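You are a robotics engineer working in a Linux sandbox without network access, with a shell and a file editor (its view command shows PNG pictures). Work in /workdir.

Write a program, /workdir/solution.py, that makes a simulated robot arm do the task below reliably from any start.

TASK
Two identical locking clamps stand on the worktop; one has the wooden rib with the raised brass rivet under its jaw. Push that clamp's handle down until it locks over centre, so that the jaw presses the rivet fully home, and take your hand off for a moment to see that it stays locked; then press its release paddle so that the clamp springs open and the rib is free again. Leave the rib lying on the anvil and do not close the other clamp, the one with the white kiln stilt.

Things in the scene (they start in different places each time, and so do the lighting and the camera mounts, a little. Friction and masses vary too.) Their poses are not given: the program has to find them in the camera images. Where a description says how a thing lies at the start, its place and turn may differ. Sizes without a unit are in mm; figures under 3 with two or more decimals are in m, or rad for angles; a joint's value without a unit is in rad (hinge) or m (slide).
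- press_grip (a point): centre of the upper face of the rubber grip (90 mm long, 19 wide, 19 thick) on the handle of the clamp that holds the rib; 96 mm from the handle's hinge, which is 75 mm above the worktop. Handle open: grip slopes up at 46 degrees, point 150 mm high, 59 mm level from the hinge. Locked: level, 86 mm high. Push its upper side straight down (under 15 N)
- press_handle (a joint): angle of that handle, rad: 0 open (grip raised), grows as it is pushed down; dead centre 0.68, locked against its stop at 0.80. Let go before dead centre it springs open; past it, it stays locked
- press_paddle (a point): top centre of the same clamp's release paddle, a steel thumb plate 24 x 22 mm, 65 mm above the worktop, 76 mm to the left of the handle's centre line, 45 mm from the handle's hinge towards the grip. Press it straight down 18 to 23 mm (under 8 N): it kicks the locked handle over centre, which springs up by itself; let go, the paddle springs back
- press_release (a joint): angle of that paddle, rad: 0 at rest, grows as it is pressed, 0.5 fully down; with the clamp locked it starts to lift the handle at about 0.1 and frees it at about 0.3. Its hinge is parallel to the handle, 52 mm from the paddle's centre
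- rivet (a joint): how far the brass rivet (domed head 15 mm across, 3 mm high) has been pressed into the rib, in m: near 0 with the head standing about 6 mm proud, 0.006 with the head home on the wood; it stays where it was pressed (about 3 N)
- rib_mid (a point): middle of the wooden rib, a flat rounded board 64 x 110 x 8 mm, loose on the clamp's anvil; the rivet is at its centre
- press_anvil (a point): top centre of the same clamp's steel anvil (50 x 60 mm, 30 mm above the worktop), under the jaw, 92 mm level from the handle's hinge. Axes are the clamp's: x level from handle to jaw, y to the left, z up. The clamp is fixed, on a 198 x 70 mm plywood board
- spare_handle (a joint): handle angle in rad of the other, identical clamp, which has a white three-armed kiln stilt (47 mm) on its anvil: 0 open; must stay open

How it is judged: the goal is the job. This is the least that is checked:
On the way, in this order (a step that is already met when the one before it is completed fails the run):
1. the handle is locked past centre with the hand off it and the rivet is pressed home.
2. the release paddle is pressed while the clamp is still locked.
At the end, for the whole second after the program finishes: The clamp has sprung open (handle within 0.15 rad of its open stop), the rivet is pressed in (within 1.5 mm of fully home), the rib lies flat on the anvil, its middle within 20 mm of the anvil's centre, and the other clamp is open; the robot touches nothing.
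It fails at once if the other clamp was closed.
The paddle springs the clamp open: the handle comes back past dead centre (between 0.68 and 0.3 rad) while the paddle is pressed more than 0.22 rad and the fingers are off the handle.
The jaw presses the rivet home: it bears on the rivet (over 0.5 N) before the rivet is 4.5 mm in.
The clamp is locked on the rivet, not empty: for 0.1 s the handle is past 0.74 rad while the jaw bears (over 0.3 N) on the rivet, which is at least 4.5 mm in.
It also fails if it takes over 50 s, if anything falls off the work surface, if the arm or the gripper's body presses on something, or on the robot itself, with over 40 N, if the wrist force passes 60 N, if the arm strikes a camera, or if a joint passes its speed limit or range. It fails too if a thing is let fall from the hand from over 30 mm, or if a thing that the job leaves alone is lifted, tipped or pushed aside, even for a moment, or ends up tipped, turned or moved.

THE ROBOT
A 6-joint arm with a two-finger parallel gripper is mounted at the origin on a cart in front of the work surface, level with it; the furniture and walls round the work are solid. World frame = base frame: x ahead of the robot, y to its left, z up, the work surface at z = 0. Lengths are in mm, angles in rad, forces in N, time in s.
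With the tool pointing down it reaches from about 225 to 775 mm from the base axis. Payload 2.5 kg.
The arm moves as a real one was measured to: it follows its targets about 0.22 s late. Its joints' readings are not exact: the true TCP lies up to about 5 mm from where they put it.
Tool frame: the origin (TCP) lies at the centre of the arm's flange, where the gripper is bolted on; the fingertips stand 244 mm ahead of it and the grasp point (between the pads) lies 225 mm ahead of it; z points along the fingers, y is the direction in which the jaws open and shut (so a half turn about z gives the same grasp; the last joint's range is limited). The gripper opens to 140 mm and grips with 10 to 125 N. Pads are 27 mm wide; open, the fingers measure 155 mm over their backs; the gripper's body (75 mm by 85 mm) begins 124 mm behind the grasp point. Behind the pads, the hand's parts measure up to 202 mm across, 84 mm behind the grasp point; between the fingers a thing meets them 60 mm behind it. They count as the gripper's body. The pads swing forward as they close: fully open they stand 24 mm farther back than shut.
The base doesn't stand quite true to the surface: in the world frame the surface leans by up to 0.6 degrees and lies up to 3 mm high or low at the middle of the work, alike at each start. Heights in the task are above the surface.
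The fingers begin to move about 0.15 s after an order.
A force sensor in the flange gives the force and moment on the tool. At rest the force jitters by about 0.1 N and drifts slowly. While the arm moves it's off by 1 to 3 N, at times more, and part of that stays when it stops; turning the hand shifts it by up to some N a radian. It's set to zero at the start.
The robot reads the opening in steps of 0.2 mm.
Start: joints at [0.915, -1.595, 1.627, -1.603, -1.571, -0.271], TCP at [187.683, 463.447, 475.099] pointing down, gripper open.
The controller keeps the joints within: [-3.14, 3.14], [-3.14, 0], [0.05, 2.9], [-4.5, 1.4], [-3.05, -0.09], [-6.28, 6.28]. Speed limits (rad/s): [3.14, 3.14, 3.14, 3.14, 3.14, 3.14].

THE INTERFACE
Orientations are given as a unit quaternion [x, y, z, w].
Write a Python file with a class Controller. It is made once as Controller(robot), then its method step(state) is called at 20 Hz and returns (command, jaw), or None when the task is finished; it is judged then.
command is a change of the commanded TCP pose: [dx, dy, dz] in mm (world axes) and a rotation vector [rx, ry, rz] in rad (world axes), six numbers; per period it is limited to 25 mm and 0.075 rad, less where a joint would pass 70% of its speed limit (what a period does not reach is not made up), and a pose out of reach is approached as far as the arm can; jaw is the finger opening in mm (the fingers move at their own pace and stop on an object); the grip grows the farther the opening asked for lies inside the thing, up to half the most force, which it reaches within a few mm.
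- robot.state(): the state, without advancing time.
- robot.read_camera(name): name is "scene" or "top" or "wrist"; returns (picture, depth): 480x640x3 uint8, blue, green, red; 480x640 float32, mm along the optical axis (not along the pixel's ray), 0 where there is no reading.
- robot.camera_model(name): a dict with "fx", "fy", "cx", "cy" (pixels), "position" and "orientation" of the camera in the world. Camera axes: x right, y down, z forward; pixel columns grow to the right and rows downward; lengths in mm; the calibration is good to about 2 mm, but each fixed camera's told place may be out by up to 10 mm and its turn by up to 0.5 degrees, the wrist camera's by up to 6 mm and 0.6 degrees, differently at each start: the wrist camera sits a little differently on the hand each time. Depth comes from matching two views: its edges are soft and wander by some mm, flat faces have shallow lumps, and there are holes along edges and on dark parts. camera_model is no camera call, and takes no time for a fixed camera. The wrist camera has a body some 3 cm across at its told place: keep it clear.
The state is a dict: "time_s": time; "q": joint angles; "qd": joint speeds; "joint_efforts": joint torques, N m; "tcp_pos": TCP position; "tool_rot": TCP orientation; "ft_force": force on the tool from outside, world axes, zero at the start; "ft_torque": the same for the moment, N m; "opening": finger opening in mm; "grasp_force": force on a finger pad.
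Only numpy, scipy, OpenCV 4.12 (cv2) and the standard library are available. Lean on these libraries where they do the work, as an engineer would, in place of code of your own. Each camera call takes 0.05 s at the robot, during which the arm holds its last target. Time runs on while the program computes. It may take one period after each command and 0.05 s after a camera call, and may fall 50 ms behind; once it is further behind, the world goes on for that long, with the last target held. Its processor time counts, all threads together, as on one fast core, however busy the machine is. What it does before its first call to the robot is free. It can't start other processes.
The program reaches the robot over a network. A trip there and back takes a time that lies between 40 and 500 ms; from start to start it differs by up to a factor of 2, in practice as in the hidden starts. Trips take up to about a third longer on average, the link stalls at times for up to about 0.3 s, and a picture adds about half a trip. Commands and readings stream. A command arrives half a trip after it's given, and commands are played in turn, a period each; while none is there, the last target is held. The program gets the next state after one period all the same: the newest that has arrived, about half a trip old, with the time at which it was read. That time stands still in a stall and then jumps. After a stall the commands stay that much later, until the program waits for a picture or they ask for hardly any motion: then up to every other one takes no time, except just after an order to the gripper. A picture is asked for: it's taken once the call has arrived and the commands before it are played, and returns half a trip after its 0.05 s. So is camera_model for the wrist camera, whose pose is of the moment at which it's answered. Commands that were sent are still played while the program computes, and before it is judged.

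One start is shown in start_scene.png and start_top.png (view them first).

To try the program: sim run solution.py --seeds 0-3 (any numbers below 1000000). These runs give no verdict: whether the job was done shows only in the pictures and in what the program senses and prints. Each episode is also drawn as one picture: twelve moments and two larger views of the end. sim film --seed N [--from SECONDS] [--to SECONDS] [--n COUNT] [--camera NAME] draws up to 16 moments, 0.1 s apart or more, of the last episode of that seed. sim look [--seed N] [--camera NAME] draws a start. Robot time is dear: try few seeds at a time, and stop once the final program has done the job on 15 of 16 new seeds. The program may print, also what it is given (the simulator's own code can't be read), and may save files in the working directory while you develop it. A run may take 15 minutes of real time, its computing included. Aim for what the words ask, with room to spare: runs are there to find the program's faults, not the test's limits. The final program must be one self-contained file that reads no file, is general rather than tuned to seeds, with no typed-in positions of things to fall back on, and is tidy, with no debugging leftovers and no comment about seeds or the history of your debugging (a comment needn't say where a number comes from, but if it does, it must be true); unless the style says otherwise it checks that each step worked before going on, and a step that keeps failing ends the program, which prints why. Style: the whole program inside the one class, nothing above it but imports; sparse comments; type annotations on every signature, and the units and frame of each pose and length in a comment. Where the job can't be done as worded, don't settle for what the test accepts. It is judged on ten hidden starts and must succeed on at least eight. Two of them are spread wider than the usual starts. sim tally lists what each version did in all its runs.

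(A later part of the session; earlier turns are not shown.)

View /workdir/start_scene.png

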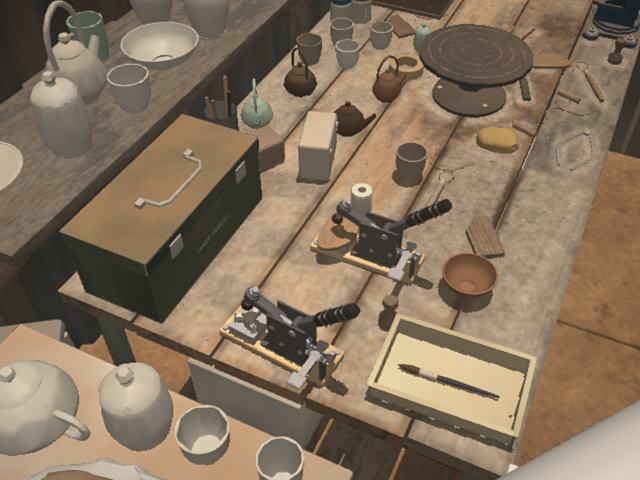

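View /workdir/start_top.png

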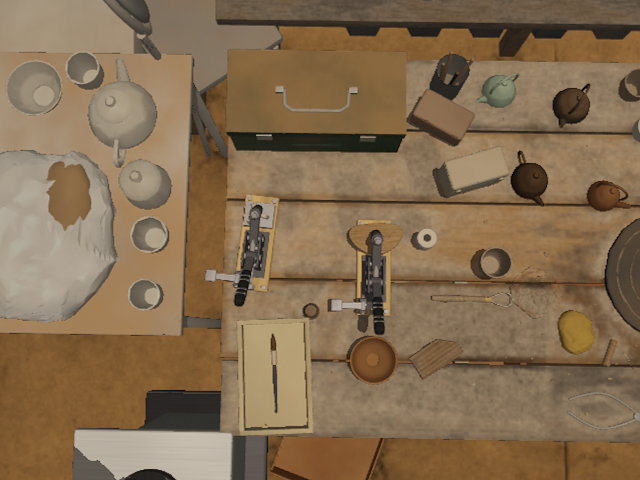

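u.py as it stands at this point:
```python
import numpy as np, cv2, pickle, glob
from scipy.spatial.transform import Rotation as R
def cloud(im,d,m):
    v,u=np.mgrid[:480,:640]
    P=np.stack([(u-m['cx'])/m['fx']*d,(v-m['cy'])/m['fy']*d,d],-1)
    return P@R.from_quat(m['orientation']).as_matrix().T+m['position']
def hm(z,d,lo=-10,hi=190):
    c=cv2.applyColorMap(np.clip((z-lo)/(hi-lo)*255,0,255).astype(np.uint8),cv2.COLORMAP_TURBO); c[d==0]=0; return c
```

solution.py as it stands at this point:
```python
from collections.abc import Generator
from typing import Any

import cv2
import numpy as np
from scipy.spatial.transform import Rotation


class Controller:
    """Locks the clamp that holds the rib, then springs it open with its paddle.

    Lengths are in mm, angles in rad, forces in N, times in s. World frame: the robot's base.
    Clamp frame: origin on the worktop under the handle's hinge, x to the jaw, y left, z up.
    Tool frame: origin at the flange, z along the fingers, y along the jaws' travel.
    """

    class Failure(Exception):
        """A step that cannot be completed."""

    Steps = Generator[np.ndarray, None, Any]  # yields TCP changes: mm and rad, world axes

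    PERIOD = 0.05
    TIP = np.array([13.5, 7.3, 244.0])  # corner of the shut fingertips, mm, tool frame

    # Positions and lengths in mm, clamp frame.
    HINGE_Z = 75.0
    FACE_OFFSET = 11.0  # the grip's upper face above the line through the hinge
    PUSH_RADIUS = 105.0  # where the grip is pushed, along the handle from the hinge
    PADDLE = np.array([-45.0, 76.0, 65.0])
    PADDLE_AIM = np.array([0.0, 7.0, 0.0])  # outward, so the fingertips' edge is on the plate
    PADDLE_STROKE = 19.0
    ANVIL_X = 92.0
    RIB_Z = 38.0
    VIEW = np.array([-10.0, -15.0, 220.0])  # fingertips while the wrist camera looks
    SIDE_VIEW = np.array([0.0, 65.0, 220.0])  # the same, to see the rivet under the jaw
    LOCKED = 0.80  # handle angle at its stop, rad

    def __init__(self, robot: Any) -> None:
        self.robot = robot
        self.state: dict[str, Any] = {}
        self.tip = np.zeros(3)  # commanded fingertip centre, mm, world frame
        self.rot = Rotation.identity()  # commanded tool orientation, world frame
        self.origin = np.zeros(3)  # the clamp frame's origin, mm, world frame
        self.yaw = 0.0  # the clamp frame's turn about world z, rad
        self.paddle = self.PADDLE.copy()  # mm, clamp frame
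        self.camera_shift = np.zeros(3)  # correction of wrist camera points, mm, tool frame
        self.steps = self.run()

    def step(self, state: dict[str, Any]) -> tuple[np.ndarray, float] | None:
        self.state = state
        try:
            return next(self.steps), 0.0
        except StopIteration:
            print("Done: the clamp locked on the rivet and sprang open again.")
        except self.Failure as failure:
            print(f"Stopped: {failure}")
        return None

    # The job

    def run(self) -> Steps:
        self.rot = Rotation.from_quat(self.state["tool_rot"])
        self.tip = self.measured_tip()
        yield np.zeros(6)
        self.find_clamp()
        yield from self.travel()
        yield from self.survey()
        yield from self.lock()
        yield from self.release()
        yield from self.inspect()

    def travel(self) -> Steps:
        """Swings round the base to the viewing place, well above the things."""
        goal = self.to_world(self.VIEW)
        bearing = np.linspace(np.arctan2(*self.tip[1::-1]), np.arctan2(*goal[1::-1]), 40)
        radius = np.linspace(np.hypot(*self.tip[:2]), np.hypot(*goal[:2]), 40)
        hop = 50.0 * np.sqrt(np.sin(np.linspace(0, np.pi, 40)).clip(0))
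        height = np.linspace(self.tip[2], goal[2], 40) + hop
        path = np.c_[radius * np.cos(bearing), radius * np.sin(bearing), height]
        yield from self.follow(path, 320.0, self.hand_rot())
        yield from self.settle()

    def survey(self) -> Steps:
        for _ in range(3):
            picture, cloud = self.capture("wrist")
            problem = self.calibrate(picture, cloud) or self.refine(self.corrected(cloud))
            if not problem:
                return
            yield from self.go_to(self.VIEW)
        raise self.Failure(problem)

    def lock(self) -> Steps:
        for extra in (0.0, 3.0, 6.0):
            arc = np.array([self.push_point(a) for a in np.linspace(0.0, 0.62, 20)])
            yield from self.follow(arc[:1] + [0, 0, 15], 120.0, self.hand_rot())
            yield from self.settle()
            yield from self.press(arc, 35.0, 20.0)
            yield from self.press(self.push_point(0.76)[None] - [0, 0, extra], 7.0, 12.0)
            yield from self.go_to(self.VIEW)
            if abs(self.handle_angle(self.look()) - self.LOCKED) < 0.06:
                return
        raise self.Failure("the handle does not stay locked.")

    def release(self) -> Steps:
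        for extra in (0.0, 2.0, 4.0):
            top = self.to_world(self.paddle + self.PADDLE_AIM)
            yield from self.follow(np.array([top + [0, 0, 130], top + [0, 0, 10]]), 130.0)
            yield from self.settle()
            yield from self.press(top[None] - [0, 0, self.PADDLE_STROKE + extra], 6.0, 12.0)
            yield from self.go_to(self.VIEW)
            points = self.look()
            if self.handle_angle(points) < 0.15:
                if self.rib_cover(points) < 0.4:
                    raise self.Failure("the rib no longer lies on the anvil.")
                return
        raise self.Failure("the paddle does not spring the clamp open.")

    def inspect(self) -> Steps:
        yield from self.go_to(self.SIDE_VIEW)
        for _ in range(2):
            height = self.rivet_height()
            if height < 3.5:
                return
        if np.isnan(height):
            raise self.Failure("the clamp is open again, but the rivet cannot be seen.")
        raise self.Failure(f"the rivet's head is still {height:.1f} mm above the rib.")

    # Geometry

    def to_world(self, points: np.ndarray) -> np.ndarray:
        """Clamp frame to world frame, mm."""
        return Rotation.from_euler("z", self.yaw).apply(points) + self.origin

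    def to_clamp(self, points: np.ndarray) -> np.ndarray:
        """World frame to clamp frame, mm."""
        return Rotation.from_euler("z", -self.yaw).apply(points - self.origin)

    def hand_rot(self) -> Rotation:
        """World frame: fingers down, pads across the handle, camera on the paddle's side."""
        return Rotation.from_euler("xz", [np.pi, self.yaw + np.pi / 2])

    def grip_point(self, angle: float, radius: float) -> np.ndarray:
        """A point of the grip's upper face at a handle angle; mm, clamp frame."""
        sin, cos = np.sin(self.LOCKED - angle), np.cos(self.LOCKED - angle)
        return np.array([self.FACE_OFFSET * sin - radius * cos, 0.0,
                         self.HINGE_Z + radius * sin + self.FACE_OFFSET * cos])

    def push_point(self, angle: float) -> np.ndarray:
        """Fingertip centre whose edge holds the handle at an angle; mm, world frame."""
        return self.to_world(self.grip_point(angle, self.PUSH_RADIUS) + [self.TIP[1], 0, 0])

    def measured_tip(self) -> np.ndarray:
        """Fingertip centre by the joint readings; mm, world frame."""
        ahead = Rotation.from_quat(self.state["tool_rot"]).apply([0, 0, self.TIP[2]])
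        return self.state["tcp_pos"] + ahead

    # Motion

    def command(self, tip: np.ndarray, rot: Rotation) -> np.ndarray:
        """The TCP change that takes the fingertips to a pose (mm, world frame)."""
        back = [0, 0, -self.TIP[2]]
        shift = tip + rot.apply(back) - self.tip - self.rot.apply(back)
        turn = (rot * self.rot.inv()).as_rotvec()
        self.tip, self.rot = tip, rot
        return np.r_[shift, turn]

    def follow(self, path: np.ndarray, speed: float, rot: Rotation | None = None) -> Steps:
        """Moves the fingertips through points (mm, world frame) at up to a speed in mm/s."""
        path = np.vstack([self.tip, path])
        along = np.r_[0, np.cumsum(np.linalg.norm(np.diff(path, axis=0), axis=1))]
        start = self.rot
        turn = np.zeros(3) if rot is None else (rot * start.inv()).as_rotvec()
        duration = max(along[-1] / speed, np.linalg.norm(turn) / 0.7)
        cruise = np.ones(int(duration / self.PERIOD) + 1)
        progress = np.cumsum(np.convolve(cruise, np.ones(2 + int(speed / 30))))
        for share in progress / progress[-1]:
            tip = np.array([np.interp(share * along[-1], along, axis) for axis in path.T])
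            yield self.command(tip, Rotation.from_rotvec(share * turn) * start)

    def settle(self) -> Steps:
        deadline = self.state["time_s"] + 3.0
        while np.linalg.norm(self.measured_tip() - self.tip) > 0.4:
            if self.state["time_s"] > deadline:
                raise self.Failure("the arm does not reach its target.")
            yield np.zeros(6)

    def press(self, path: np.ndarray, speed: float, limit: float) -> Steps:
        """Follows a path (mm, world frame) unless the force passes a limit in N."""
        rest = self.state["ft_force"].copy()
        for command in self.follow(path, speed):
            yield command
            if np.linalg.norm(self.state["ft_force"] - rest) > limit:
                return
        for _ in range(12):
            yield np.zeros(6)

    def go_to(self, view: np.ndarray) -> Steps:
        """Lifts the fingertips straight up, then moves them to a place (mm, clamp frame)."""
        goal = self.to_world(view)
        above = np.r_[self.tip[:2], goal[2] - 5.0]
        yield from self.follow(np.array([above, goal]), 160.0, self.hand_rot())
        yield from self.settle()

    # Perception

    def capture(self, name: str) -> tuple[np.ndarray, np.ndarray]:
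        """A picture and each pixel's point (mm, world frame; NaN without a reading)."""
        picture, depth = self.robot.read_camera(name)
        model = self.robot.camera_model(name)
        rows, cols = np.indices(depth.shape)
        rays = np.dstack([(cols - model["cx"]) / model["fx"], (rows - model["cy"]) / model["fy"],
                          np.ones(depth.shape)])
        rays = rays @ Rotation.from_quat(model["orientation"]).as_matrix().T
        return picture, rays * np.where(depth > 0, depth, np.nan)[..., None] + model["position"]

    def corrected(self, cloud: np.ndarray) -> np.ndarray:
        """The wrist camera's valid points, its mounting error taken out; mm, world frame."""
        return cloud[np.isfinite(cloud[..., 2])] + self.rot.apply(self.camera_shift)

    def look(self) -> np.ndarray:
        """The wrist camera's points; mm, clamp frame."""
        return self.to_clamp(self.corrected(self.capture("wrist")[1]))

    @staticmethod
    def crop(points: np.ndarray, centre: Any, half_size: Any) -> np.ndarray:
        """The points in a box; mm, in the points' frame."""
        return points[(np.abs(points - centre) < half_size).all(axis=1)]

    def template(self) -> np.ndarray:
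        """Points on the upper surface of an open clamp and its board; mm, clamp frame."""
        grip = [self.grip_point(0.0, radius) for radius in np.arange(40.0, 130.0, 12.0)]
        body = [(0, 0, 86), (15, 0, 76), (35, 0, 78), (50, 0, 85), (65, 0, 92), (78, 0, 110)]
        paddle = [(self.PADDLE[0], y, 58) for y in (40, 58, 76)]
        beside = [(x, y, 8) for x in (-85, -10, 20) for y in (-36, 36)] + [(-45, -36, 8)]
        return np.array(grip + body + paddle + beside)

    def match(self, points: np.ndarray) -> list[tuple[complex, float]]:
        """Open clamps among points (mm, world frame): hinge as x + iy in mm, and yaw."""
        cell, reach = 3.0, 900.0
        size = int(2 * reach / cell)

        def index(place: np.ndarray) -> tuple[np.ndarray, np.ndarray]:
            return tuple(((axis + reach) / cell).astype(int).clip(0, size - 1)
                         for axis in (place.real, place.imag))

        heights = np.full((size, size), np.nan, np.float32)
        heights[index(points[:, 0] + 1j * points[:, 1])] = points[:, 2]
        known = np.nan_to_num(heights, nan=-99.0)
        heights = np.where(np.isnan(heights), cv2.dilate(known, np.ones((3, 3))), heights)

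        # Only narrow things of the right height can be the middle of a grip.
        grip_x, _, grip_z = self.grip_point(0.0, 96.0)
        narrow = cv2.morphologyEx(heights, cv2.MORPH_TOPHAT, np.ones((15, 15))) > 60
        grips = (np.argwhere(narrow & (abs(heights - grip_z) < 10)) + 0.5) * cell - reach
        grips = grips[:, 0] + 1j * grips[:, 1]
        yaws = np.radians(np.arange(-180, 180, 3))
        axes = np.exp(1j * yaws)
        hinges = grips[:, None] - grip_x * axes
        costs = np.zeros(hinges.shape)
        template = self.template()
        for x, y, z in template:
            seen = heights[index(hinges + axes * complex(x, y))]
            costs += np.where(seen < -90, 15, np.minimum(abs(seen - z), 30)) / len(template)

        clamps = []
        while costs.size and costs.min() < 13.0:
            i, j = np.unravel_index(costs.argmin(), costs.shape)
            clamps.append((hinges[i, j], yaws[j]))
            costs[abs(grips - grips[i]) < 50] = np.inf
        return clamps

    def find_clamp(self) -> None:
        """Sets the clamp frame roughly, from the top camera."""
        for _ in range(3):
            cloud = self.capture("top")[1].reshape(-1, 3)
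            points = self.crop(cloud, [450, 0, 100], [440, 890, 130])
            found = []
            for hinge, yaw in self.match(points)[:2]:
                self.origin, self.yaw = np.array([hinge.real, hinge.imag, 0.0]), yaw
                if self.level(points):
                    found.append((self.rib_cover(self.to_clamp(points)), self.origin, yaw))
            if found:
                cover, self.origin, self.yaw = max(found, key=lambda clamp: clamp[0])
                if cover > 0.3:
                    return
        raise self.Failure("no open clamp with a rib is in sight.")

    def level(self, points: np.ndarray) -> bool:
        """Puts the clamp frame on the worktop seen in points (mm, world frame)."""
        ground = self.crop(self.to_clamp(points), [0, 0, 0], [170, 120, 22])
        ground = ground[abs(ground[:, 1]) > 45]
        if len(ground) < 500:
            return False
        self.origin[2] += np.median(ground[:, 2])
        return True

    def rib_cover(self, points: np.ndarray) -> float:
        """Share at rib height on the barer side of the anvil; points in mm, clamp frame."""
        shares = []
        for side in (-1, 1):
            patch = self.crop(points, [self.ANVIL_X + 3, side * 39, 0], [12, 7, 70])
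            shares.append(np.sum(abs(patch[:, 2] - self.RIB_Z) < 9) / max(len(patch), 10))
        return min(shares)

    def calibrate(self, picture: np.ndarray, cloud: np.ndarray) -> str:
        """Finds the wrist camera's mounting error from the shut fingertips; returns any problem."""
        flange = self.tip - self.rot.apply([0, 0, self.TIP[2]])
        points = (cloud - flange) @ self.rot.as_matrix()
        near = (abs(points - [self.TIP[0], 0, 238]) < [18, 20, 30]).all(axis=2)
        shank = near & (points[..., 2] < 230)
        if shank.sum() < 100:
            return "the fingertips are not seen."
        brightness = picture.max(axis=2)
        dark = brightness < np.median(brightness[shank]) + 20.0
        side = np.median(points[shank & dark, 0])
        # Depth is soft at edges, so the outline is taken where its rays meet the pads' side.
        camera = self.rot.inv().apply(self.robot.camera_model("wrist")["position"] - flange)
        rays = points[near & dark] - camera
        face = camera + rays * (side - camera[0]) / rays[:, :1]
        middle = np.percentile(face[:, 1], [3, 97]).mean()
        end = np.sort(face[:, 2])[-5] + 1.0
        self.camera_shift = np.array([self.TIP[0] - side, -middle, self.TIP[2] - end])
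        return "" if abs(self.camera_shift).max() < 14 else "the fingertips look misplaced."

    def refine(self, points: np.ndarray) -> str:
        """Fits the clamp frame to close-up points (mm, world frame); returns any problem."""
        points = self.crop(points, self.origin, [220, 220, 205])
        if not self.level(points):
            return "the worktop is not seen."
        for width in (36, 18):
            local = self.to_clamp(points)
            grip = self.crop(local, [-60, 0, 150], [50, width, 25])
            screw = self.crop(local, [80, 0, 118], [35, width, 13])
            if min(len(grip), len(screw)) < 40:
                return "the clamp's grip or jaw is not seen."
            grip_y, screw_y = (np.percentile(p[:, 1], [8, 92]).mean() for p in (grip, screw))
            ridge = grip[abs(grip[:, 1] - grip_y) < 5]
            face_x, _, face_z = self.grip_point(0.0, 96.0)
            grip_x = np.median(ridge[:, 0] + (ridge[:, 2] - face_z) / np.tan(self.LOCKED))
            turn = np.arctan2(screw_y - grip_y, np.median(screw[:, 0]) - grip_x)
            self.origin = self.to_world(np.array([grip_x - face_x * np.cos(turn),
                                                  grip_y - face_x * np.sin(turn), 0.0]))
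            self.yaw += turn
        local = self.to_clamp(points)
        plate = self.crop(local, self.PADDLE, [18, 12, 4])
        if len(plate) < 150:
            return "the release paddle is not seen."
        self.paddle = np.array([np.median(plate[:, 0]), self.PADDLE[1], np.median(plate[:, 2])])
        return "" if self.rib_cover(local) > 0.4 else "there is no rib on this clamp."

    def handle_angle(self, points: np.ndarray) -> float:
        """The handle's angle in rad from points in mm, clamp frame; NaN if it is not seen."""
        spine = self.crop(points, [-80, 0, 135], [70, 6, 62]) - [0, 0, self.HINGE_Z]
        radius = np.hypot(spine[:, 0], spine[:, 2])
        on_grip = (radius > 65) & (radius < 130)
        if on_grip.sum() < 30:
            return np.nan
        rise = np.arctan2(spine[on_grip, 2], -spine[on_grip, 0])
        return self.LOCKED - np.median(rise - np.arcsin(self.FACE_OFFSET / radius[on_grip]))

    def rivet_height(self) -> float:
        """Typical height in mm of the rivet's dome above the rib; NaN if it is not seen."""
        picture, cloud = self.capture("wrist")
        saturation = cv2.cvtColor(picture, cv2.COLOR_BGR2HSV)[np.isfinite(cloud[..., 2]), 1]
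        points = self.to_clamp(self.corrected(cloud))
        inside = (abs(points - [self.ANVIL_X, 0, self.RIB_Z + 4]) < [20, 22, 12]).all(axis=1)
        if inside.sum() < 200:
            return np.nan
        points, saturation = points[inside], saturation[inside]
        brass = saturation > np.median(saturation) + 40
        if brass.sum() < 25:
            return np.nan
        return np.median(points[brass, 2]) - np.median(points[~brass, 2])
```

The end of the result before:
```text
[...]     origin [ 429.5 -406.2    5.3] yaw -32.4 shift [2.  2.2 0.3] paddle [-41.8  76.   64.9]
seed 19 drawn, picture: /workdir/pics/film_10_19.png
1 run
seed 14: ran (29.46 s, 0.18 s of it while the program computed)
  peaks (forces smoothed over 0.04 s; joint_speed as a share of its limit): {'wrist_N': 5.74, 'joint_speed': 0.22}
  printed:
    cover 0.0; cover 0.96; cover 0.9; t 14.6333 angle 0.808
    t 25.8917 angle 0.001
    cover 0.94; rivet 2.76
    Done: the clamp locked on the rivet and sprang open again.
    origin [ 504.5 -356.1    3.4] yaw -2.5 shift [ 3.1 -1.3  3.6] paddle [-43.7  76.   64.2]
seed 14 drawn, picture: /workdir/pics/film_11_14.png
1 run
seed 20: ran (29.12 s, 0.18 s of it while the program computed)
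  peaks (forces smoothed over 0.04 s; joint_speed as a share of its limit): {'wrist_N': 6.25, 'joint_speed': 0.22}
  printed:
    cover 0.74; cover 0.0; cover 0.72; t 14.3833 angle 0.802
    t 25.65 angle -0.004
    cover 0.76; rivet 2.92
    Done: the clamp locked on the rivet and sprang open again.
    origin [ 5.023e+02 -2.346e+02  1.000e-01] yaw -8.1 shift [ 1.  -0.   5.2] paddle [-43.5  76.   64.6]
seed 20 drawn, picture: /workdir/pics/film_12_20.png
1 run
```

```bash
cd /workdir; cat > off2.py <<'E'
from u import *
src=open('solution.py').read().replace("clamps.append((hinges[i, j], yaws[j]))","clamps.append((hinges[i, j], yaws[j],costs.min()))").replace("costs.min() < 13.0","costs.min() < 17.0")
ns={};exec(src,ns);C=ns['Controller']
np.set_printoptions(linewidth=250,suppress=True,precision=1)
tops=[(f,cloud(*pickle.load(open(f,'rb'))['top']),None) for f in sorted(glob.glob('d/[pw]*.pkl'))]
for f in sorted(glob.glob('d/r*.pkl')):
    o=pickle.load(open(f,'rb')); tops+=[(f,p[2],o) for p in o['pics'] if p[0]=='top']
for f,P,o in tops:
    c=C(None); p=c.crop(P.reshape(-1,3),[450,0,100],[440,890,130]); s=f
    for h,c.yaw,cost in c.match(p)[:4]:
        c.origin=np.array([h.real,h.imag,0]); c.level(p); s+=f' | {h:.0f} {np.degrees(c.yaw):.0f} cost {cost:.1f} rib {c.rib_cover(c.to_clamp(p)):.2f}'
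    if o: s+=f"  true {o['o'][:2]} {np.degrees(o['yaw']):.0f}"
    print(s)
E
python3 off2.py; python3 - <<'E'
from u import *
from solution import Controller
class Fake:
    def read_camera(s,n): return s.o[n][:2]
    def camera_model(s,n): return s.o[n][2]
r=Fake()
for f in sorted(glob.glob('d/w*.pkl')):
    o=pickle.load(open(f,'rb'));w=o['w'][1]
    r.o={'top':o['top'],'wrist':w}; c=Controller(r); c.find_clamp()
    c.state=w[3]; c.rot=R.from_quat(w[3]['tool_rot']); c.tip=c.measured_tip()
    a,b=c.capture('wrist'); c.calibrate(a,b);c.refine(c.corrected(b)); r.o['wrist']=o['w'][2]; print('before',c.rivet_height())
rows=[]
for f in ('d/r429_406.pkl','d/r430_406.pkl','d/r504_356.pkl','d/r505_356.pkl'):
    if not glob.glob(f): continue
    o=pickle.load(open(f,'rb')); W=[p for p in o['pics'] if p[0]=='wrist']
    P=W[-1][2].reshape(-1,3)+R.from_quat(W[-1][3]).apply(o['shift']); L=R.from_euler('z',-o['yaw']).apply(P-o['o'])
    k=(L[:,1]>93)&(L[:,2]>42)&(L[:,2]<200)&(abs(L[:,0]+43)<np.interp(L[:,2],[100,105,190],[12,35,55]))
    print(f,'nearest y',np.sort(L[k,1])[[0,10,50]])
    rows.append(np.hstack([w[1] for w in W[:4]]))
cv2.imwrite('m.png',cv2.resize(np.vstack(rows),None,fx=.78,fy=.78))
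E
```

View /workdir/m.png

```text
d/p0_999.pkl | 464-341j -12 cost 5.6 rib 0.91 | 480-191j -21 cost 7.4 rib 0.00 | 938-528j -39 cost 13.6 rib 0.00 | 948-319j 6 cost 15.4 rib 0.00
d/p1_997.pkl | 481-492j -63 cost 4.8 rib 0.00 | 483-220j -33 cost 5.1 rib 0.55 | 800-139j 12 cost 14.9 rib 0.00 | 951-287j -3 cost 15.0 rib 0.00
d/p2_998.pkl | 510-316j 0 cost 5.3 rib 0.64 | 519-188j -9 cost 6.1 rib 0.00 | 795-133j 9 cost 15.7 rib 0.00
d/p3_1001.pkl | 503-464j -12 cost 6.4 rib 0.00 | 546-277j -33 cost 8.8 rib 0.54 | 777-125j 33 cost 15.8 rib 0.00
d/w467_340.pkl | 464-341j -12 cost 5.6 rib 0.91 | 480-191j -21 cost 7.4 rib 0.00 | 938-528j -39 cost 13.6 rib 0.00 | 948-319j 6 cost 15.4 rib 0.00
d/w474_209.pkl | 481-492j -63 cost 4.8 rib 0.00 | 483-220j -33 cost 5.1 rib 0.55 | 800-139j 12 cost 14.9 rib 0.00 | 951-287j -3 cost 15.0 rib 0.00
d/w513_316.pkl | 510-316j 0 cost 5.3 rib 0.64 | 519-188j -9 cost 6.1 rib 0.00 | 795-133j 9 cost 15.7 rib 0.00
d/r430_406.pkl | 483-269j -21 cost 13.7 rib 0.00 | 434-388j -30 cost 13.7 rib 0.26 | 799-125j 24 cost 16.9 rib 0.00  true [ 429.5 -406.2] -32
d/r430_406.pkl | 432-385j -27 cost 13.0 rib 0.00 | 484-266j -18 cost 13.2 rib 0.00  true [ 429.5 -406.2] -32
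d/r430_406.pkl | 432-391j -33 cost 11.9 rib 0.53 | 487-266j -18 cost 12.3 rib 0.00 | 799-124j 18 cost 16.3 rib 0.00  true [ 429.5 -406.2] -32
d/r473_222.pkl | 484-492j -63 cost 4.9 rib 0.00 | 482-217j -30 cost 5.3 rib 0.81 | 719-532j -114 cost 15.6 rib 0.00  true [ 472.5 -221.9] -31
d/r502_235.pkl | 498-242j -9 cost 4.2 rib 0.74 | 521-436j -30 cost 6.2 rib 0.00 | 939-517j -27 cost 13.8 rib 0.00 | 931-478j -45 cost 14.4 rib 0.00  true [ 502.3 -234.6] -8
d/r505_356.pkl | 513-221j -6 cost 5.1 rib 0.00 | 504-344j -3 cost 5.3 rib 0.96 | 949-296j -18 cost 15.1 rib 0.00 | 949-353j -18 cost 15.1 rib 0.00  true [ 504.5 -356.1] -3
d/r523_329.pkl | 513-316j 0 cost 5.6 rib 0.77 | 522-191j -9 cost 6.9 rib 0.00 | 777-122j 27 cost 17.0 rib 0.00  true [ 522.9 -329.4] 1
before 7.23393329408043
before 6.969416539830831
before 6.41132379219755
d/r430_406.pkl nearest y [106.57693966 107.17075264 108.39736258]
d/r505_356.pkl nearest y [107.77764793 109.84680468 115.88791403]
```

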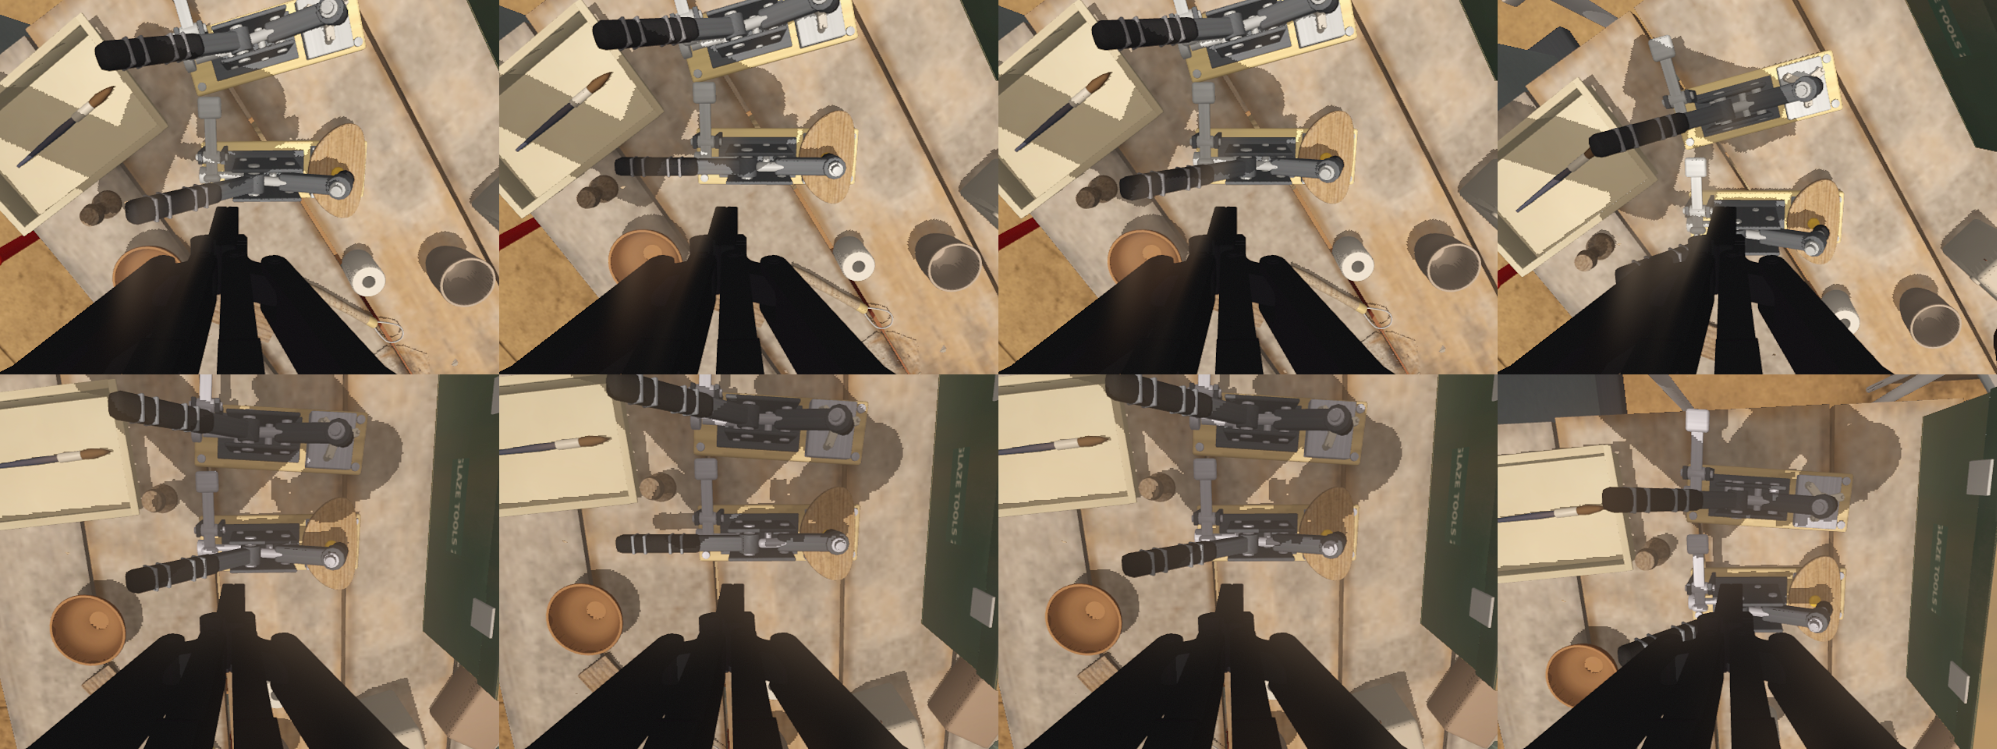

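```bash
cd /workdir; python3 - <<'E'
s=open('/workdir/solution.py').read()
def rep(a,b):
    global s
    assert a in s,a
    s=s.replace(a,b)
rep('''import numpy as np
''','''import numpy as np
from scipy.optimize import least_squares
''')
rep('''            points = self.crop(cloud, [450, 0, 100], [440, 890, 130])
''','''            points = self.flatten(self.crop(cloud, [450, 0, 100], [440, 890, 150]))
''')
rep('''                if self.level(points):
                    found.append((self.rib_cover(self.to_clamp(points)), self.origin, yaw))
''','''                found.append((self.rib_cover(self.to_clamp(points)), self.origin, yaw))
''')
a=s.index('    def level'); b=s.index('    def rib_cover')
s=s[:a]+s[b:]
rep('''    def find_clamp(''','''    @staticmethod
    def flatten(points: np.ndarray) -> np.ndarray:
        """Points (mm, world frame) with their heights taken above the worktop's plane."""
        low = points[abs(points[:, 2]) < 40][::25]
        fit = least_squares(lambda p: low[:, :2] @ p[:2] + p[2] - low[:, 2],
                            [0, 0, np.median(low[:, 2])], loss="cauchy", f_scale=3.0, x_scale="jac")
        return np.c_[points[:, :2], points[:, 2] - points[:, :2] @ fit.x[:2] - fit.x[2]]

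    def find_clamp(''')
rep('''        if not self.level(points):
            return "the worktop is not seen."
''','''        ground = self.crop(self.to_clamp(points), [0, 0, 0], [170, 120, 22])
        ground = ground[abs(ground[:, 1]) > 45]
        if len(ground) < 500:
            return "the worktop is not seen."
        self.origin[2] += np.median(ground[:, 2])
''')
rep('''    PADDLE_AIM = np.array([0.0, 7.0, 0.0])  # outward, so the fingertips' edge is on the plate
    PADDLE_STROKE = 19.0
''','''    PADDLE_ARM = 52.0
''')
rep('''    LOCKED = 0.80  # handle angle at its stop, rad
''','''
    LOCKED = 0.80  # handle angle at its stop, rad
    PADDLE_TURN = 0.42  # rad: beyond where it frees the handle, short of its stop
''')
a=s.index('    def lock('); b=s.index('    def inspect')
s=s[:a]+'''    def lock(self) -> Steps:
        """Pushes the handle along its arc; returns the points seen then (mm, clamp frame)."""
        arc = np.array([self.push_point(angle) for angle in np.linspace(0.0, 0.6, 20)])
        for angle in (0.76, 0.78, 0.80):
            yield from self.follow(arc[:1] + [0, 0, 15], 120.0, self.hand_rot())
            yield from self.settle()
            if (yield from self.press(arc, 35.0, 15.0)):
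                yield from self.press(self.push_point(angle)[None], 9.0, 10.0)
            yield from self.go_to(self.VIEW)
            points = self.look()
            if self.handle_angle(points) > 0.72:
                return points
        raise self.Failure("the handle does not stay locked.")

    def release(self, outward: float) -> Steps:
        """Presses the paddle with the fingertips centred `outward` mm beyond its middle."""
        top = self.to_world(self.paddle + [0, outward, 0])
        stroke = (self.PADDLE_ARM + outward - self.TIP[0]) * np.sin(self.PADDLE_TURN)
        for extra in (0.0, 2.5):
            above = np.r_[top[:2], self.tip[2]]
            yield from self.follow(np.array([above, top + [0, 0, 8]]), 150.0)
            yield from self.settle()
            yield from self.press(top[None] - [0, 0, stroke + extra], 9.0, 8.0)
            yield from self.go_to(self.VIEW)
            points = self.look()
            if self.handle_angle(points) < 0.15:
                if self.rib_cover(points) < 0.3:
                    raise self.Failure("the rib no longer lies on the anvil.")
                return
        raise self.Failure("the paddle does not spring the clamp open.")

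'''+s[b:]
rep('''        yield from self.lock()
        yield from self.release()
''','''        points = yield from self.lock()
        yield from self.release(self.paddle_aim(points))
''')
a=s.index('    def press('); b=s.index('    def go_to')
s=s[:a]+'''    def press(self, path: np.ndarray, speed: float, limit: float) -> Steps:
        """Follows a path (mm, world frame); returns False if the force passes a limit in N."""
        rest = self.state["ft_force"].copy()
        for command in chain(self.follow(path, speed), repeat(np.zeros(6), 30)):
            yield command
            if np.linalg.norm(self.state["ft_force"] - rest) > limit:
                return False
            if np.linalg.norm(self.measured_tip() - path[-1]) < 0.6:
                break
        return True

'''+s[b:]
rep('''from typing''','''from itertools import chain, repeat
from typing''')
rep('''self.rib_cover(local) > 0.4''','''self.rib_cover(local) > 0.3''')
rep('''    def handle_angle(''','''    def paddle_aim(self, points: np.ndarray) -> float:
        """How far beyond the paddle's middle to press, in mm; points in mm, clamp frame.

        Outward puts the fingertips' inner edge on the plate, as far as there is room for the hand.
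        """
        local = points - self.paddle
        behind_tip = local[:, 2] + 20.0  # with the paddle down
        half_length = np.interp(behind_tip, [45, 55, 140], [13, 42, 56])
        half_width = np.interp(behind_tip, [40, 50], [self.TIP[0], 21])
        beside = (local[:, 1] > 18) & (abs(local[:, 0]) < half_length)
        beside &= (behind_tip > 0) & (behind_tip < 150)
        room = np.sort((local[:, 1] - half_width)[beside])
        return float(np.clip(room[20] - 6.0, 0.0, 7.0)) if len(room) > 20 else 7.0

    def handle_angle(''')
rep("height < 3.5","height < 4.0")
open('/workdir/solution.py','w').write(s)
E
sed -i 's/p=c.crop(P.reshape(-1,3),\[450,0,100\],\[440,890,130\])/p=c.flatten(c.crop(P.reshape(-1,3),[450,0,100],[440,890,150]))/; s/c.level(p); //' off2.py; python3 off2.py
python3 - <<'E'
from u import *
from solution import Controller
np.set_printoptions(linewidth=250,suppress=True,precision=1)
rows=[]
def prof(im,P):
    S=cv2.cvtColor(im,cv2.COLOR_BGR2HSV)[...,1]
    ins=(abs(P-[92,0,42])<[20,22,12]).all(-1); br=ins&(S>np.median(S[ins])+40)
    v,u=np.median(np.argwhere(br),0).astype(int); z0=np.median(P[ins&~br,2])
    print(br.sum(),P[v-12:v+8,u-1,2]-z0)
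    sl=np.s_[v-20:v+20,u-20:u+20]
    rows.append(cv2.resize(np.vstack([im[sl],hm(np.nan_to_num(P[...,2]-z0),S+1,-2,12)[sl]]),None,fx=7,fy=7,interpolation=0))
for f in sorted(glob.glob('d/r*.pkl')):
    o=pickle.load(open(f,'rb')); W=[p for p in o['pics'] if p[0]=='wrist']
    def loc(w): return R.from_euler('z',-o['yaw']).apply(w[2].reshape(-1,3)+R.from_quat(w[3]).apply(o['shift'])-o['o'])
    c=Controller(None); c.paddle=o['paddle']; L=loc(W[1]); print(f,'aim',c.paddle_aim(L[np.isfinite(L[:,0])]))
    if len(W)>3: prof(W[3][1],loc(W[3]).reshape(480,640,3))
for f,g in (('d/w474_209.pkl','d/r473_222.pkl'),('d/w513_316.pkl','d/r523_329.pkl')):
    w=pickle.load(open(f,'rb'))['w'][2];o=pickle.load(open(g,'rb'))
    prof(w[0],loc((0,0,cloud(*w[:3]),w[3]['tool_rot'])).reshape(480,640,3))
cv2.imwrite('m.png',np.hstack(rows))
E
```

View /workdir/m.png

```text
d/p0_999.pkl | 461-338j -12 cost 7.3 rib 0.64 | 480-191j -21 cost 8.4 rib 0.00 | 896-528j -87 cost 15.4 rib 0.00
d/p1_997.pkl | 481-492j -63 cost 6.9 rib 0.00 | 483-220j -33 cost 9.5 rib 0.45 | 794-134j 30 cost 15.9 rib 0.00
d/p2_998.pkl | 510-316j 0 cost 6.1 rib 0.54 | 519-188j -9 cost 8.5 rib 0.00
d/p3_1001.pkl | 506-464j -12 cost 5.3 rib 0.00 | 546-277j -33 cost 8.3 rib 0.47 | 777-125j 33 cost 15.9 rib 0.00
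d/w467_340.pkl | 461-338j -12 cost 7.3 rib 0.64 | 480-191j -21 cost 8.4 rib 0.00 | 896-528j -87 cost 15.4 rib 0.00
d/w474_209.pkl | 481-492j -63 cost 6.9 rib 0.00 | 483-220j -33 cost 9.5 rib 0.45 | 794-134j 30 cost 15.9 rib 0.00
d/w513_316.pkl | 510-316j 0 cost 6.1 rib 0.54 | 519-188j -9 cost 8.5 rib 0.00
d/r430_406.pkl | 440-394j -30 cost 7.2 rib 0.65 | 499-269j -18 cost 8.5 rib 0.00 | 799-125j 24 cost 16.6 rib 0.00  true [ 429.5 -406.2] -32
d/r430_406.pkl | 440-394j -30 cost 7.4 rib 0.58 | 502-272j -18 cost 8.9 rib 0.00 | 772-100j 60 cost 16.7 rib 0.00  true [ 429.5 -406.2] -32
d/r430_406.pkl | 440-394j -30 cost 6.4 rib 0.81 | 499-269j -18 cost 9.2 rib 0.00 | 799-124j 15 cost 16.4 rib 0.00  true [ 429.5 -406.2] -32
d/r473_222.pkl | 479-214j -30 cost 7.1 rib 0.49 | 484-492j -63 cost 7.5 rib 0.00  true [ 472.5 -221.9] -31
d/r502_235.pkl | 495-242j -9 cost 8.0 rib 0.66 | 518-439j -30 cost 8.2 rib 0.00  true [ 502.3 -234.6] -8
d/r505_356.pkl | 501-344j -6 cost 7.3 rib 0.48 | 507-221j -9 cost 8.5 rib 0.00  true [ 504.5 -356.1] -3
d/r523_329.pkl | 510-316j 0 cost 6.6 rib 0.48 | 522-191j -9 cost 9.4 rib 0.00 | 777-122j 27 cost 16.7 rib 0.00  true [ 522.9 -329.4] 1
d/r430_406.pkl aim 2.3722686227363567
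154 [-0.2  0.4 -0.1 -0.1 -0.6 -0.5  0.   0.1  2.5  1.7  2.9  2.5  2.3  1.7  2.   3.9  1.4  2.   3.3  2.3]
d/r473_222.pkl aim 7.0
d/r502_235.pkl aim 7.0
119 [ 0.2  0.3  0.2 -1.   0.1 -0.7  0.2  1.6  2.5  2.   2.3  1.8  2.   3.4  2.9  3.2  2.9  4.9  7.3 16.7]
d/r505_356.pkl aim 7.0
147 [-1.3 -1.2 -1.2  nan -0.8  1.4  1.3  1.8  2.3  2.6  3.6  2.6  2.9  3.3  3.4  3.3  3.1  3.5  3.   3.4]
d/r523_329.pkl aim 7.0
118 [ 0.9 -0.7  0.7  1.1 -0.1 -0.5  1.8  1.9  3.5  6.   5.9  6.4  8.5  8.4  7.5  7.6  7.4  8.6  8.8 12.6]
140 [-0.9 -0.1  0.3 -1.4  0.8  1.2  1.2  3.9  4.7  6.5  8.5  5.8  5.9  9.6  7.4  7.3  7.9  6.4  6.2  7. ]
```

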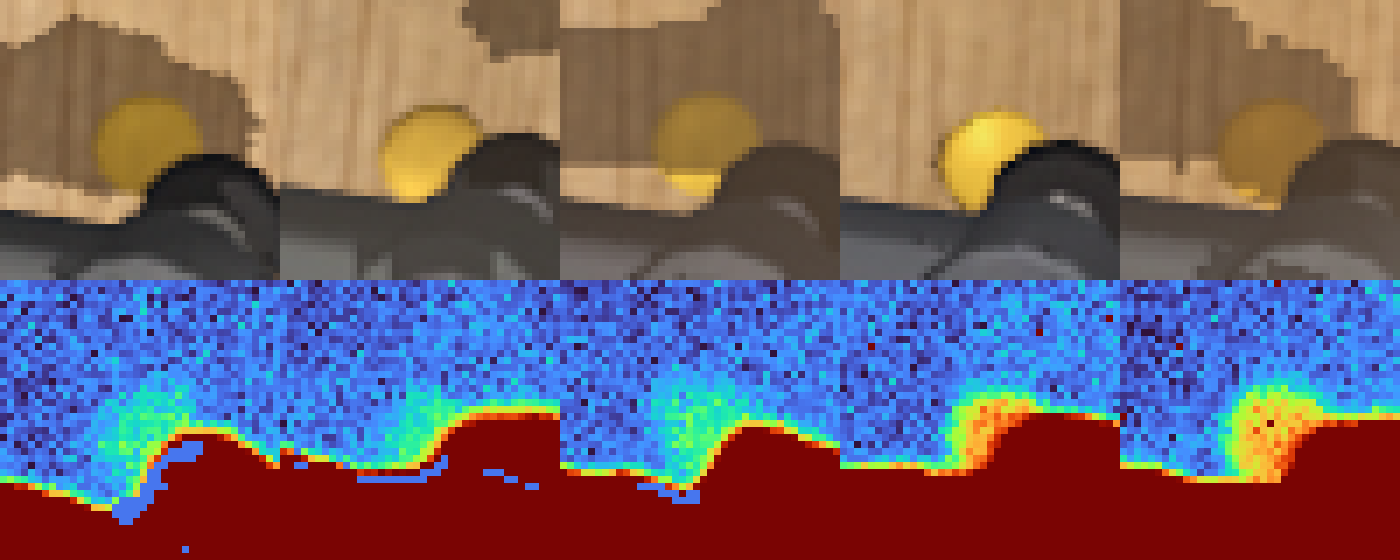

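```bash
cd /workdir; cat >> off2.py <<'E'
A=[];B=[]
for f,P,o in tops[3:]:
    c=C(None); p=c.flatten(c.crop(P.reshape(-1,3),[450,0,100],[440,890,150]))
    for h,c.yaw,cost in c.match(p)[:2]:
        c.origin=np.array([h.real,h.imag,0]); L=c.to_clamp(p); L=c.crop(L,[0,0,0],[200,200,300])
        A.append([np.median(c.crop(L,t,[3,3,300])[:,2]) for t in c.template()])
        B.append([np.median(c.crop(L,t,[10,7,300])[:,2]) for t in ([95,39,0],[95,-39,0],[0,-70,0],[30,70,0])])
print(np.c_[c.template(),np.nanmedian(A,0),np.nanstd(A,0)]); print(np.array(B))
E
python3 off2.py 2>/dev/null | tail -n +15
```

```text
[[-20.    0.  111.4 100.7   5.3]
 [-28.3   0.  120.  112.4   6.1]
 [-36.7   0.  128.6 122.6   4.8]
 [-45.1   0.  137.2 134.1   4.4]
 [-53.4   0.  145.8 141.5   3. ]
 [-61.8   0.  154.4 149.   13.4]
 [-70.1   0.  163.  156.6  15.1]
 [-78.5   0.  171.6 163.9  15.5]
 [  0.    0.   86.   84.2   4. ]
 [ 15.    0.   76.   64.7   5.6]
 [ 35.    0.   78.   74.    3.4]
 [ 50.    0.   85.   78.5   3.4]
 [ 65.    0.   92.   85.3   4.8]
 [ 78.    0.  110.   98.8   5.3]
 [-45.   40.   58.   44.3  20.2]
 [-45.   58.   58.   39.9  14.6]
 [-45.   76.   58.   56.    8.7]
 [-85.  -36.    8.   -0.8   3. ]
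 [-85.   36.    8.   -3.2   7.8]
 [-10.  -36.    8.    3.4   3.1]
 [-10.   36.    8.    3.1   4.2]
 [ 20.  -36.    8.    2.6   3.1]
 [ 20.   36.    8.    1.5   4.8]
 [-45.  -36.    8.    1.8   9.4]]
[[  1.2   1.1   2.8  -2.7]
 [ 37.5  28.2  -2.8  -2.4]
 [ 32.3  36.1  -2.6  -3.1]
 [  0.6   0.9  29.3 -29.6]
 [ -1.4   5.2  -3.4  -1.9]
 [ 33.3  28.4  -3.9  -3.7]
 [ 34.4  30.   -1.2  -7.1]
 [ -5.5  -0.6  -6.5 -22.5]
 [ 34.1  40.1  -1.8  -5.5]
 [ -3.2   1.5  -4.8  -3.6]
 [ 34.7  37.8  -0.8  -4.9]
 [  1.6   0.9  -6.2  -2.8]
 [ 42.7  41.2  -2.4  -5.3]
 [ -2.7   1.2  -4.6  -3.1]
 [ 28.9  35.6  -7.1  -5.2]
 [  1.1  11.1  -0.3  -0.4]
 [ 34.   35.2  -3.9  -8.4]
 [ -3.4  11.1   0.   -3.3]
 [ 36.4  30.1  -4.   -3.9]
 [ 12.6  -4.3  -1.8  -2.6]
 [ 36.1  28.8  -3.2  -3.6]
 [ -0.5  -8.5  -9.6  -8.9]]
```

```bash
cd /workdir; python3 - <<'E'
s=open('/workdir/solution.py').read()
def rep(a,b):
    global s
    assert a in s,a
    s=s.replace(a,b)
a=s.index('        """Points on the upper surface'); b=s.index('        return np.array(grip + body')
s=s[:a]+'''        """An open clamp's upper surface as the top camera sees it; mm, clamp frame."""
        grip = [self.grip_point(0.0, radius) - [0, 0, 4] for radius in range(40, 130, 12)]
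        body = [(0, 0, 84), (15, 0, 68), (35, 0, 75), (50, 0, 80), (65, 0, 87), (78, 0, 102)]
        paddle = [(self.PADDLE[0], y, 52) for y in (40, 58, 76)]
        beside = [(x, y, 3) for x in (-85, -10, 20) for y in (-36, 36)] + [(-45, -36, 3)]
'''+s[b:]
rep("self.RIB_Z) < 9)","self.RIB_Z) < 14)")
rep("(abs(heights - grip_z) < 10)","(abs(heights - grip_z) < 16)")
open('/workdir/solution.py','w').write(s)
E
python3 off2.py 2>/dev/null | head -14; cat solution.py wrap.txt > dev.py; sim run dev.py --seeds 100-103
```

```text
d/p0_999.pkl | 464-341j -12 cost 4.4 rib 0.93 | 483-191j -21 cost 6.4 rib 0.00 | 938-528j -39 cost 14.2 rib 0.00 | 948-319j 6 cost 15.8 rib 0.00
d/p1_997.pkl | 481-492j -63 cost 4.7 rib 0.00 | 483-220j -33 cost 5.5 rib 0.57 | 792-128j 33 cost 15.3 rib 0.00 | 951-287j -3 cost 16.0 rib 0.00
d/p2_998.pkl | 516-316j 0 cost 3.7 rib 0.94 | 519-188j -9 cost 4.9 rib 0.00 | 795-133j 9 cost 16.1 rib 0.00
d/p3_1001.pkl | 506-464j -12 cost 3.7 rib 0.00 | 554-277j -30 cost 5.8 rib 0.85 | 777-125j 33 cost 15.6 rib 0.00
d/w467_340.pkl | 464-341j -12 cost 4.4 rib 0.93 | 483-191j -21 cost 6.4 rib 0.00 | 938-528j -39 cost 14.2 rib 0.00 | 948-319j 6 cost 15.8 rib 0.00
d/w474_209.pkl | 481-492j -63 cost 4.7 rib 0.00 | 483-220j -33 cost 5.5 rib 0.57 | 792-128j 33 cost 15.3 rib 0.00 | 951-287j -3 cost 16.0 rib 0.00
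d/w513_316.pkl | 516-316j 0 cost 3.7 rib 0.94 | 519-188j -9 cost 4.9 rib 0.00 | 795-133j 9 cost 16.1 rib 0.00
d/r430_406.pkl | 440-394j -30 cost 4.9 rib 0.75 | 498-269j -21 cost 5.8 rib 0.00 | 927-524j -51 cost 14.5 rib 0.00  true [ 429.5 -406.2] -32
d/r430_406.pkl | 440-394j -30 cost 4.5 rib 0.73 | 502-272j -18 cost 6.2 rib 0.00 | 772-100j 60 cost 16.6 rib 0.00  true [ 429.5 -406.2] -32
d/r430_406.pkl | 436-396j -36 cost 3.7 rib 0.38 | 499-269j -18 cost 6.0 rib 0.00 | 799-124j 15 cost 16.6 rib 0.00  true [ 429.5 -406.2] -32
d/r473_222.pkl | 484-492j -63 cost 5.2 rib 0.00 | 482-217j -30 cost 5.6 rib 0.83 | 719-532j -114 cost 16.2 rib 0.10  true [ 472.5 -221.9] -31
d/r502_235.pkl | 498-242j -9 cost 4.2 rib 0.81 | 515-436j -30 cost 5.7 rib 0.00 | 921-541j -54 cost 14.8 rib 0.00 | 931-472j -45 cost 15.5 rib 0.00  true [ 502.3 -234.6] -8
d/r505_356.pkl | 504-344j -3 cost 5.1 rib 0.98 | 507-218j -9 cost 5.4 rib 0.00 | 949-353j -18 cost 15.9 rib 0.00 | 780-122j 27 cost 16.7 rib 0.00  true [ 504.5 -356.1] -3
d/r523_329.pkl | 513-316j 0 cost 3.8 rib 0.80 | 522-191j -9 cost 5.3 rib 0.00 | 777-122j 27 cost 16.8 rib 0.00  true [ 522.9 -329.4] 1
seed 100: ran (26.87 s, 0.12 s of it while the program computed)
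  peaks (forces smoothed over 0.04 s; joint_speed as a share of its limit): {'wrist_N': 5.47, 'joint_speed': 0.19}
  printed:
    cover 0.46; cover 0.0; cover 0.96; t 14.0833 angle 0.82
    t 23.2583 angle -0.001
    cover 0.98; rivet 1.89
    Done: the clamp locked on the rivet and sprang open again.
    origin [ 524.2 -305.     3.6] yaw -33.0 shift [ 4.2 -0.1  3.6] paddle [-40.6  76.   64.2]
seed 101: ran (27.02 s, 0.13 s of it while the program computed)
  peaks (forces smoothed over 0.04 s; joint_speed as a share of its limit): {'wrist_N': 6.51, 'joint_speed': 0.19}
  printed:
    cover 0.91; cover 0.0; cover 0.92; t 14.4667 angle 0.807
    t 23.4833 angle -0.0
    cover 0.97; rivet 2.22
    Done: the clamp locked on the rivet and sprang open again.
    origin [ 520.1 -394.7    1.6] yaw -11.8 shift [ 3.5 -0.4  5.8] paddle [-43.6  76.   64.8]
seed 102: ran (27.53 s, 0.13 s of it while the program computed)
  peaks (forces smoothed over 0.04 s; joint_speed as a share of its limit): {'wrist_N': 5.88, 'joint_speed': 0.18}
  printed:
    cover 0.85; cover 0.0; cover 0.75; t 14.8917 angle 0.814
    t 24.0333 angle 0.002
    cover 0.74; rivet 3.06
    Done: the clamp locked on the rivet and sprang open again.
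    origin [ 470.3 -508.4    4.4] yaw -23.3 shift [-1.3 -2.  -3.4] paddle [-41.6  76.   64.4]
seed 103: ran (27.19 s, 0.12 s of it while the program computed)
  peaks (forces smoothed over 0.04 s; joint_speed as a share of its limit): {'wrist_N': 5.68, 'joint_speed': 0.19}
  printed:
    cover 1.0; cover 0.0; cover 0.75; t 14.0417 angle 0.819
    t 23.45 angle 0.0
    cover 0.87; rivet 2.44
    Done: the clamp locked on the rivet and sprang open again.
    origin [ 504.4 -248.1    0.7] yaw -25.2 shift [ 3.  -2.8  4. ] paddle [-42.2  76.   64.1]
seed 100 drawn, picture: /workdir/pics/film_16_100.png
seed 101 drawn, picture: /workdir/pics/film_16_101.png
seed 102 drawn, picture: /workdir/pics/film_16_102.png
seed 103 drawn, picture: /workdir/pics/film_16_103.png
4 run
```

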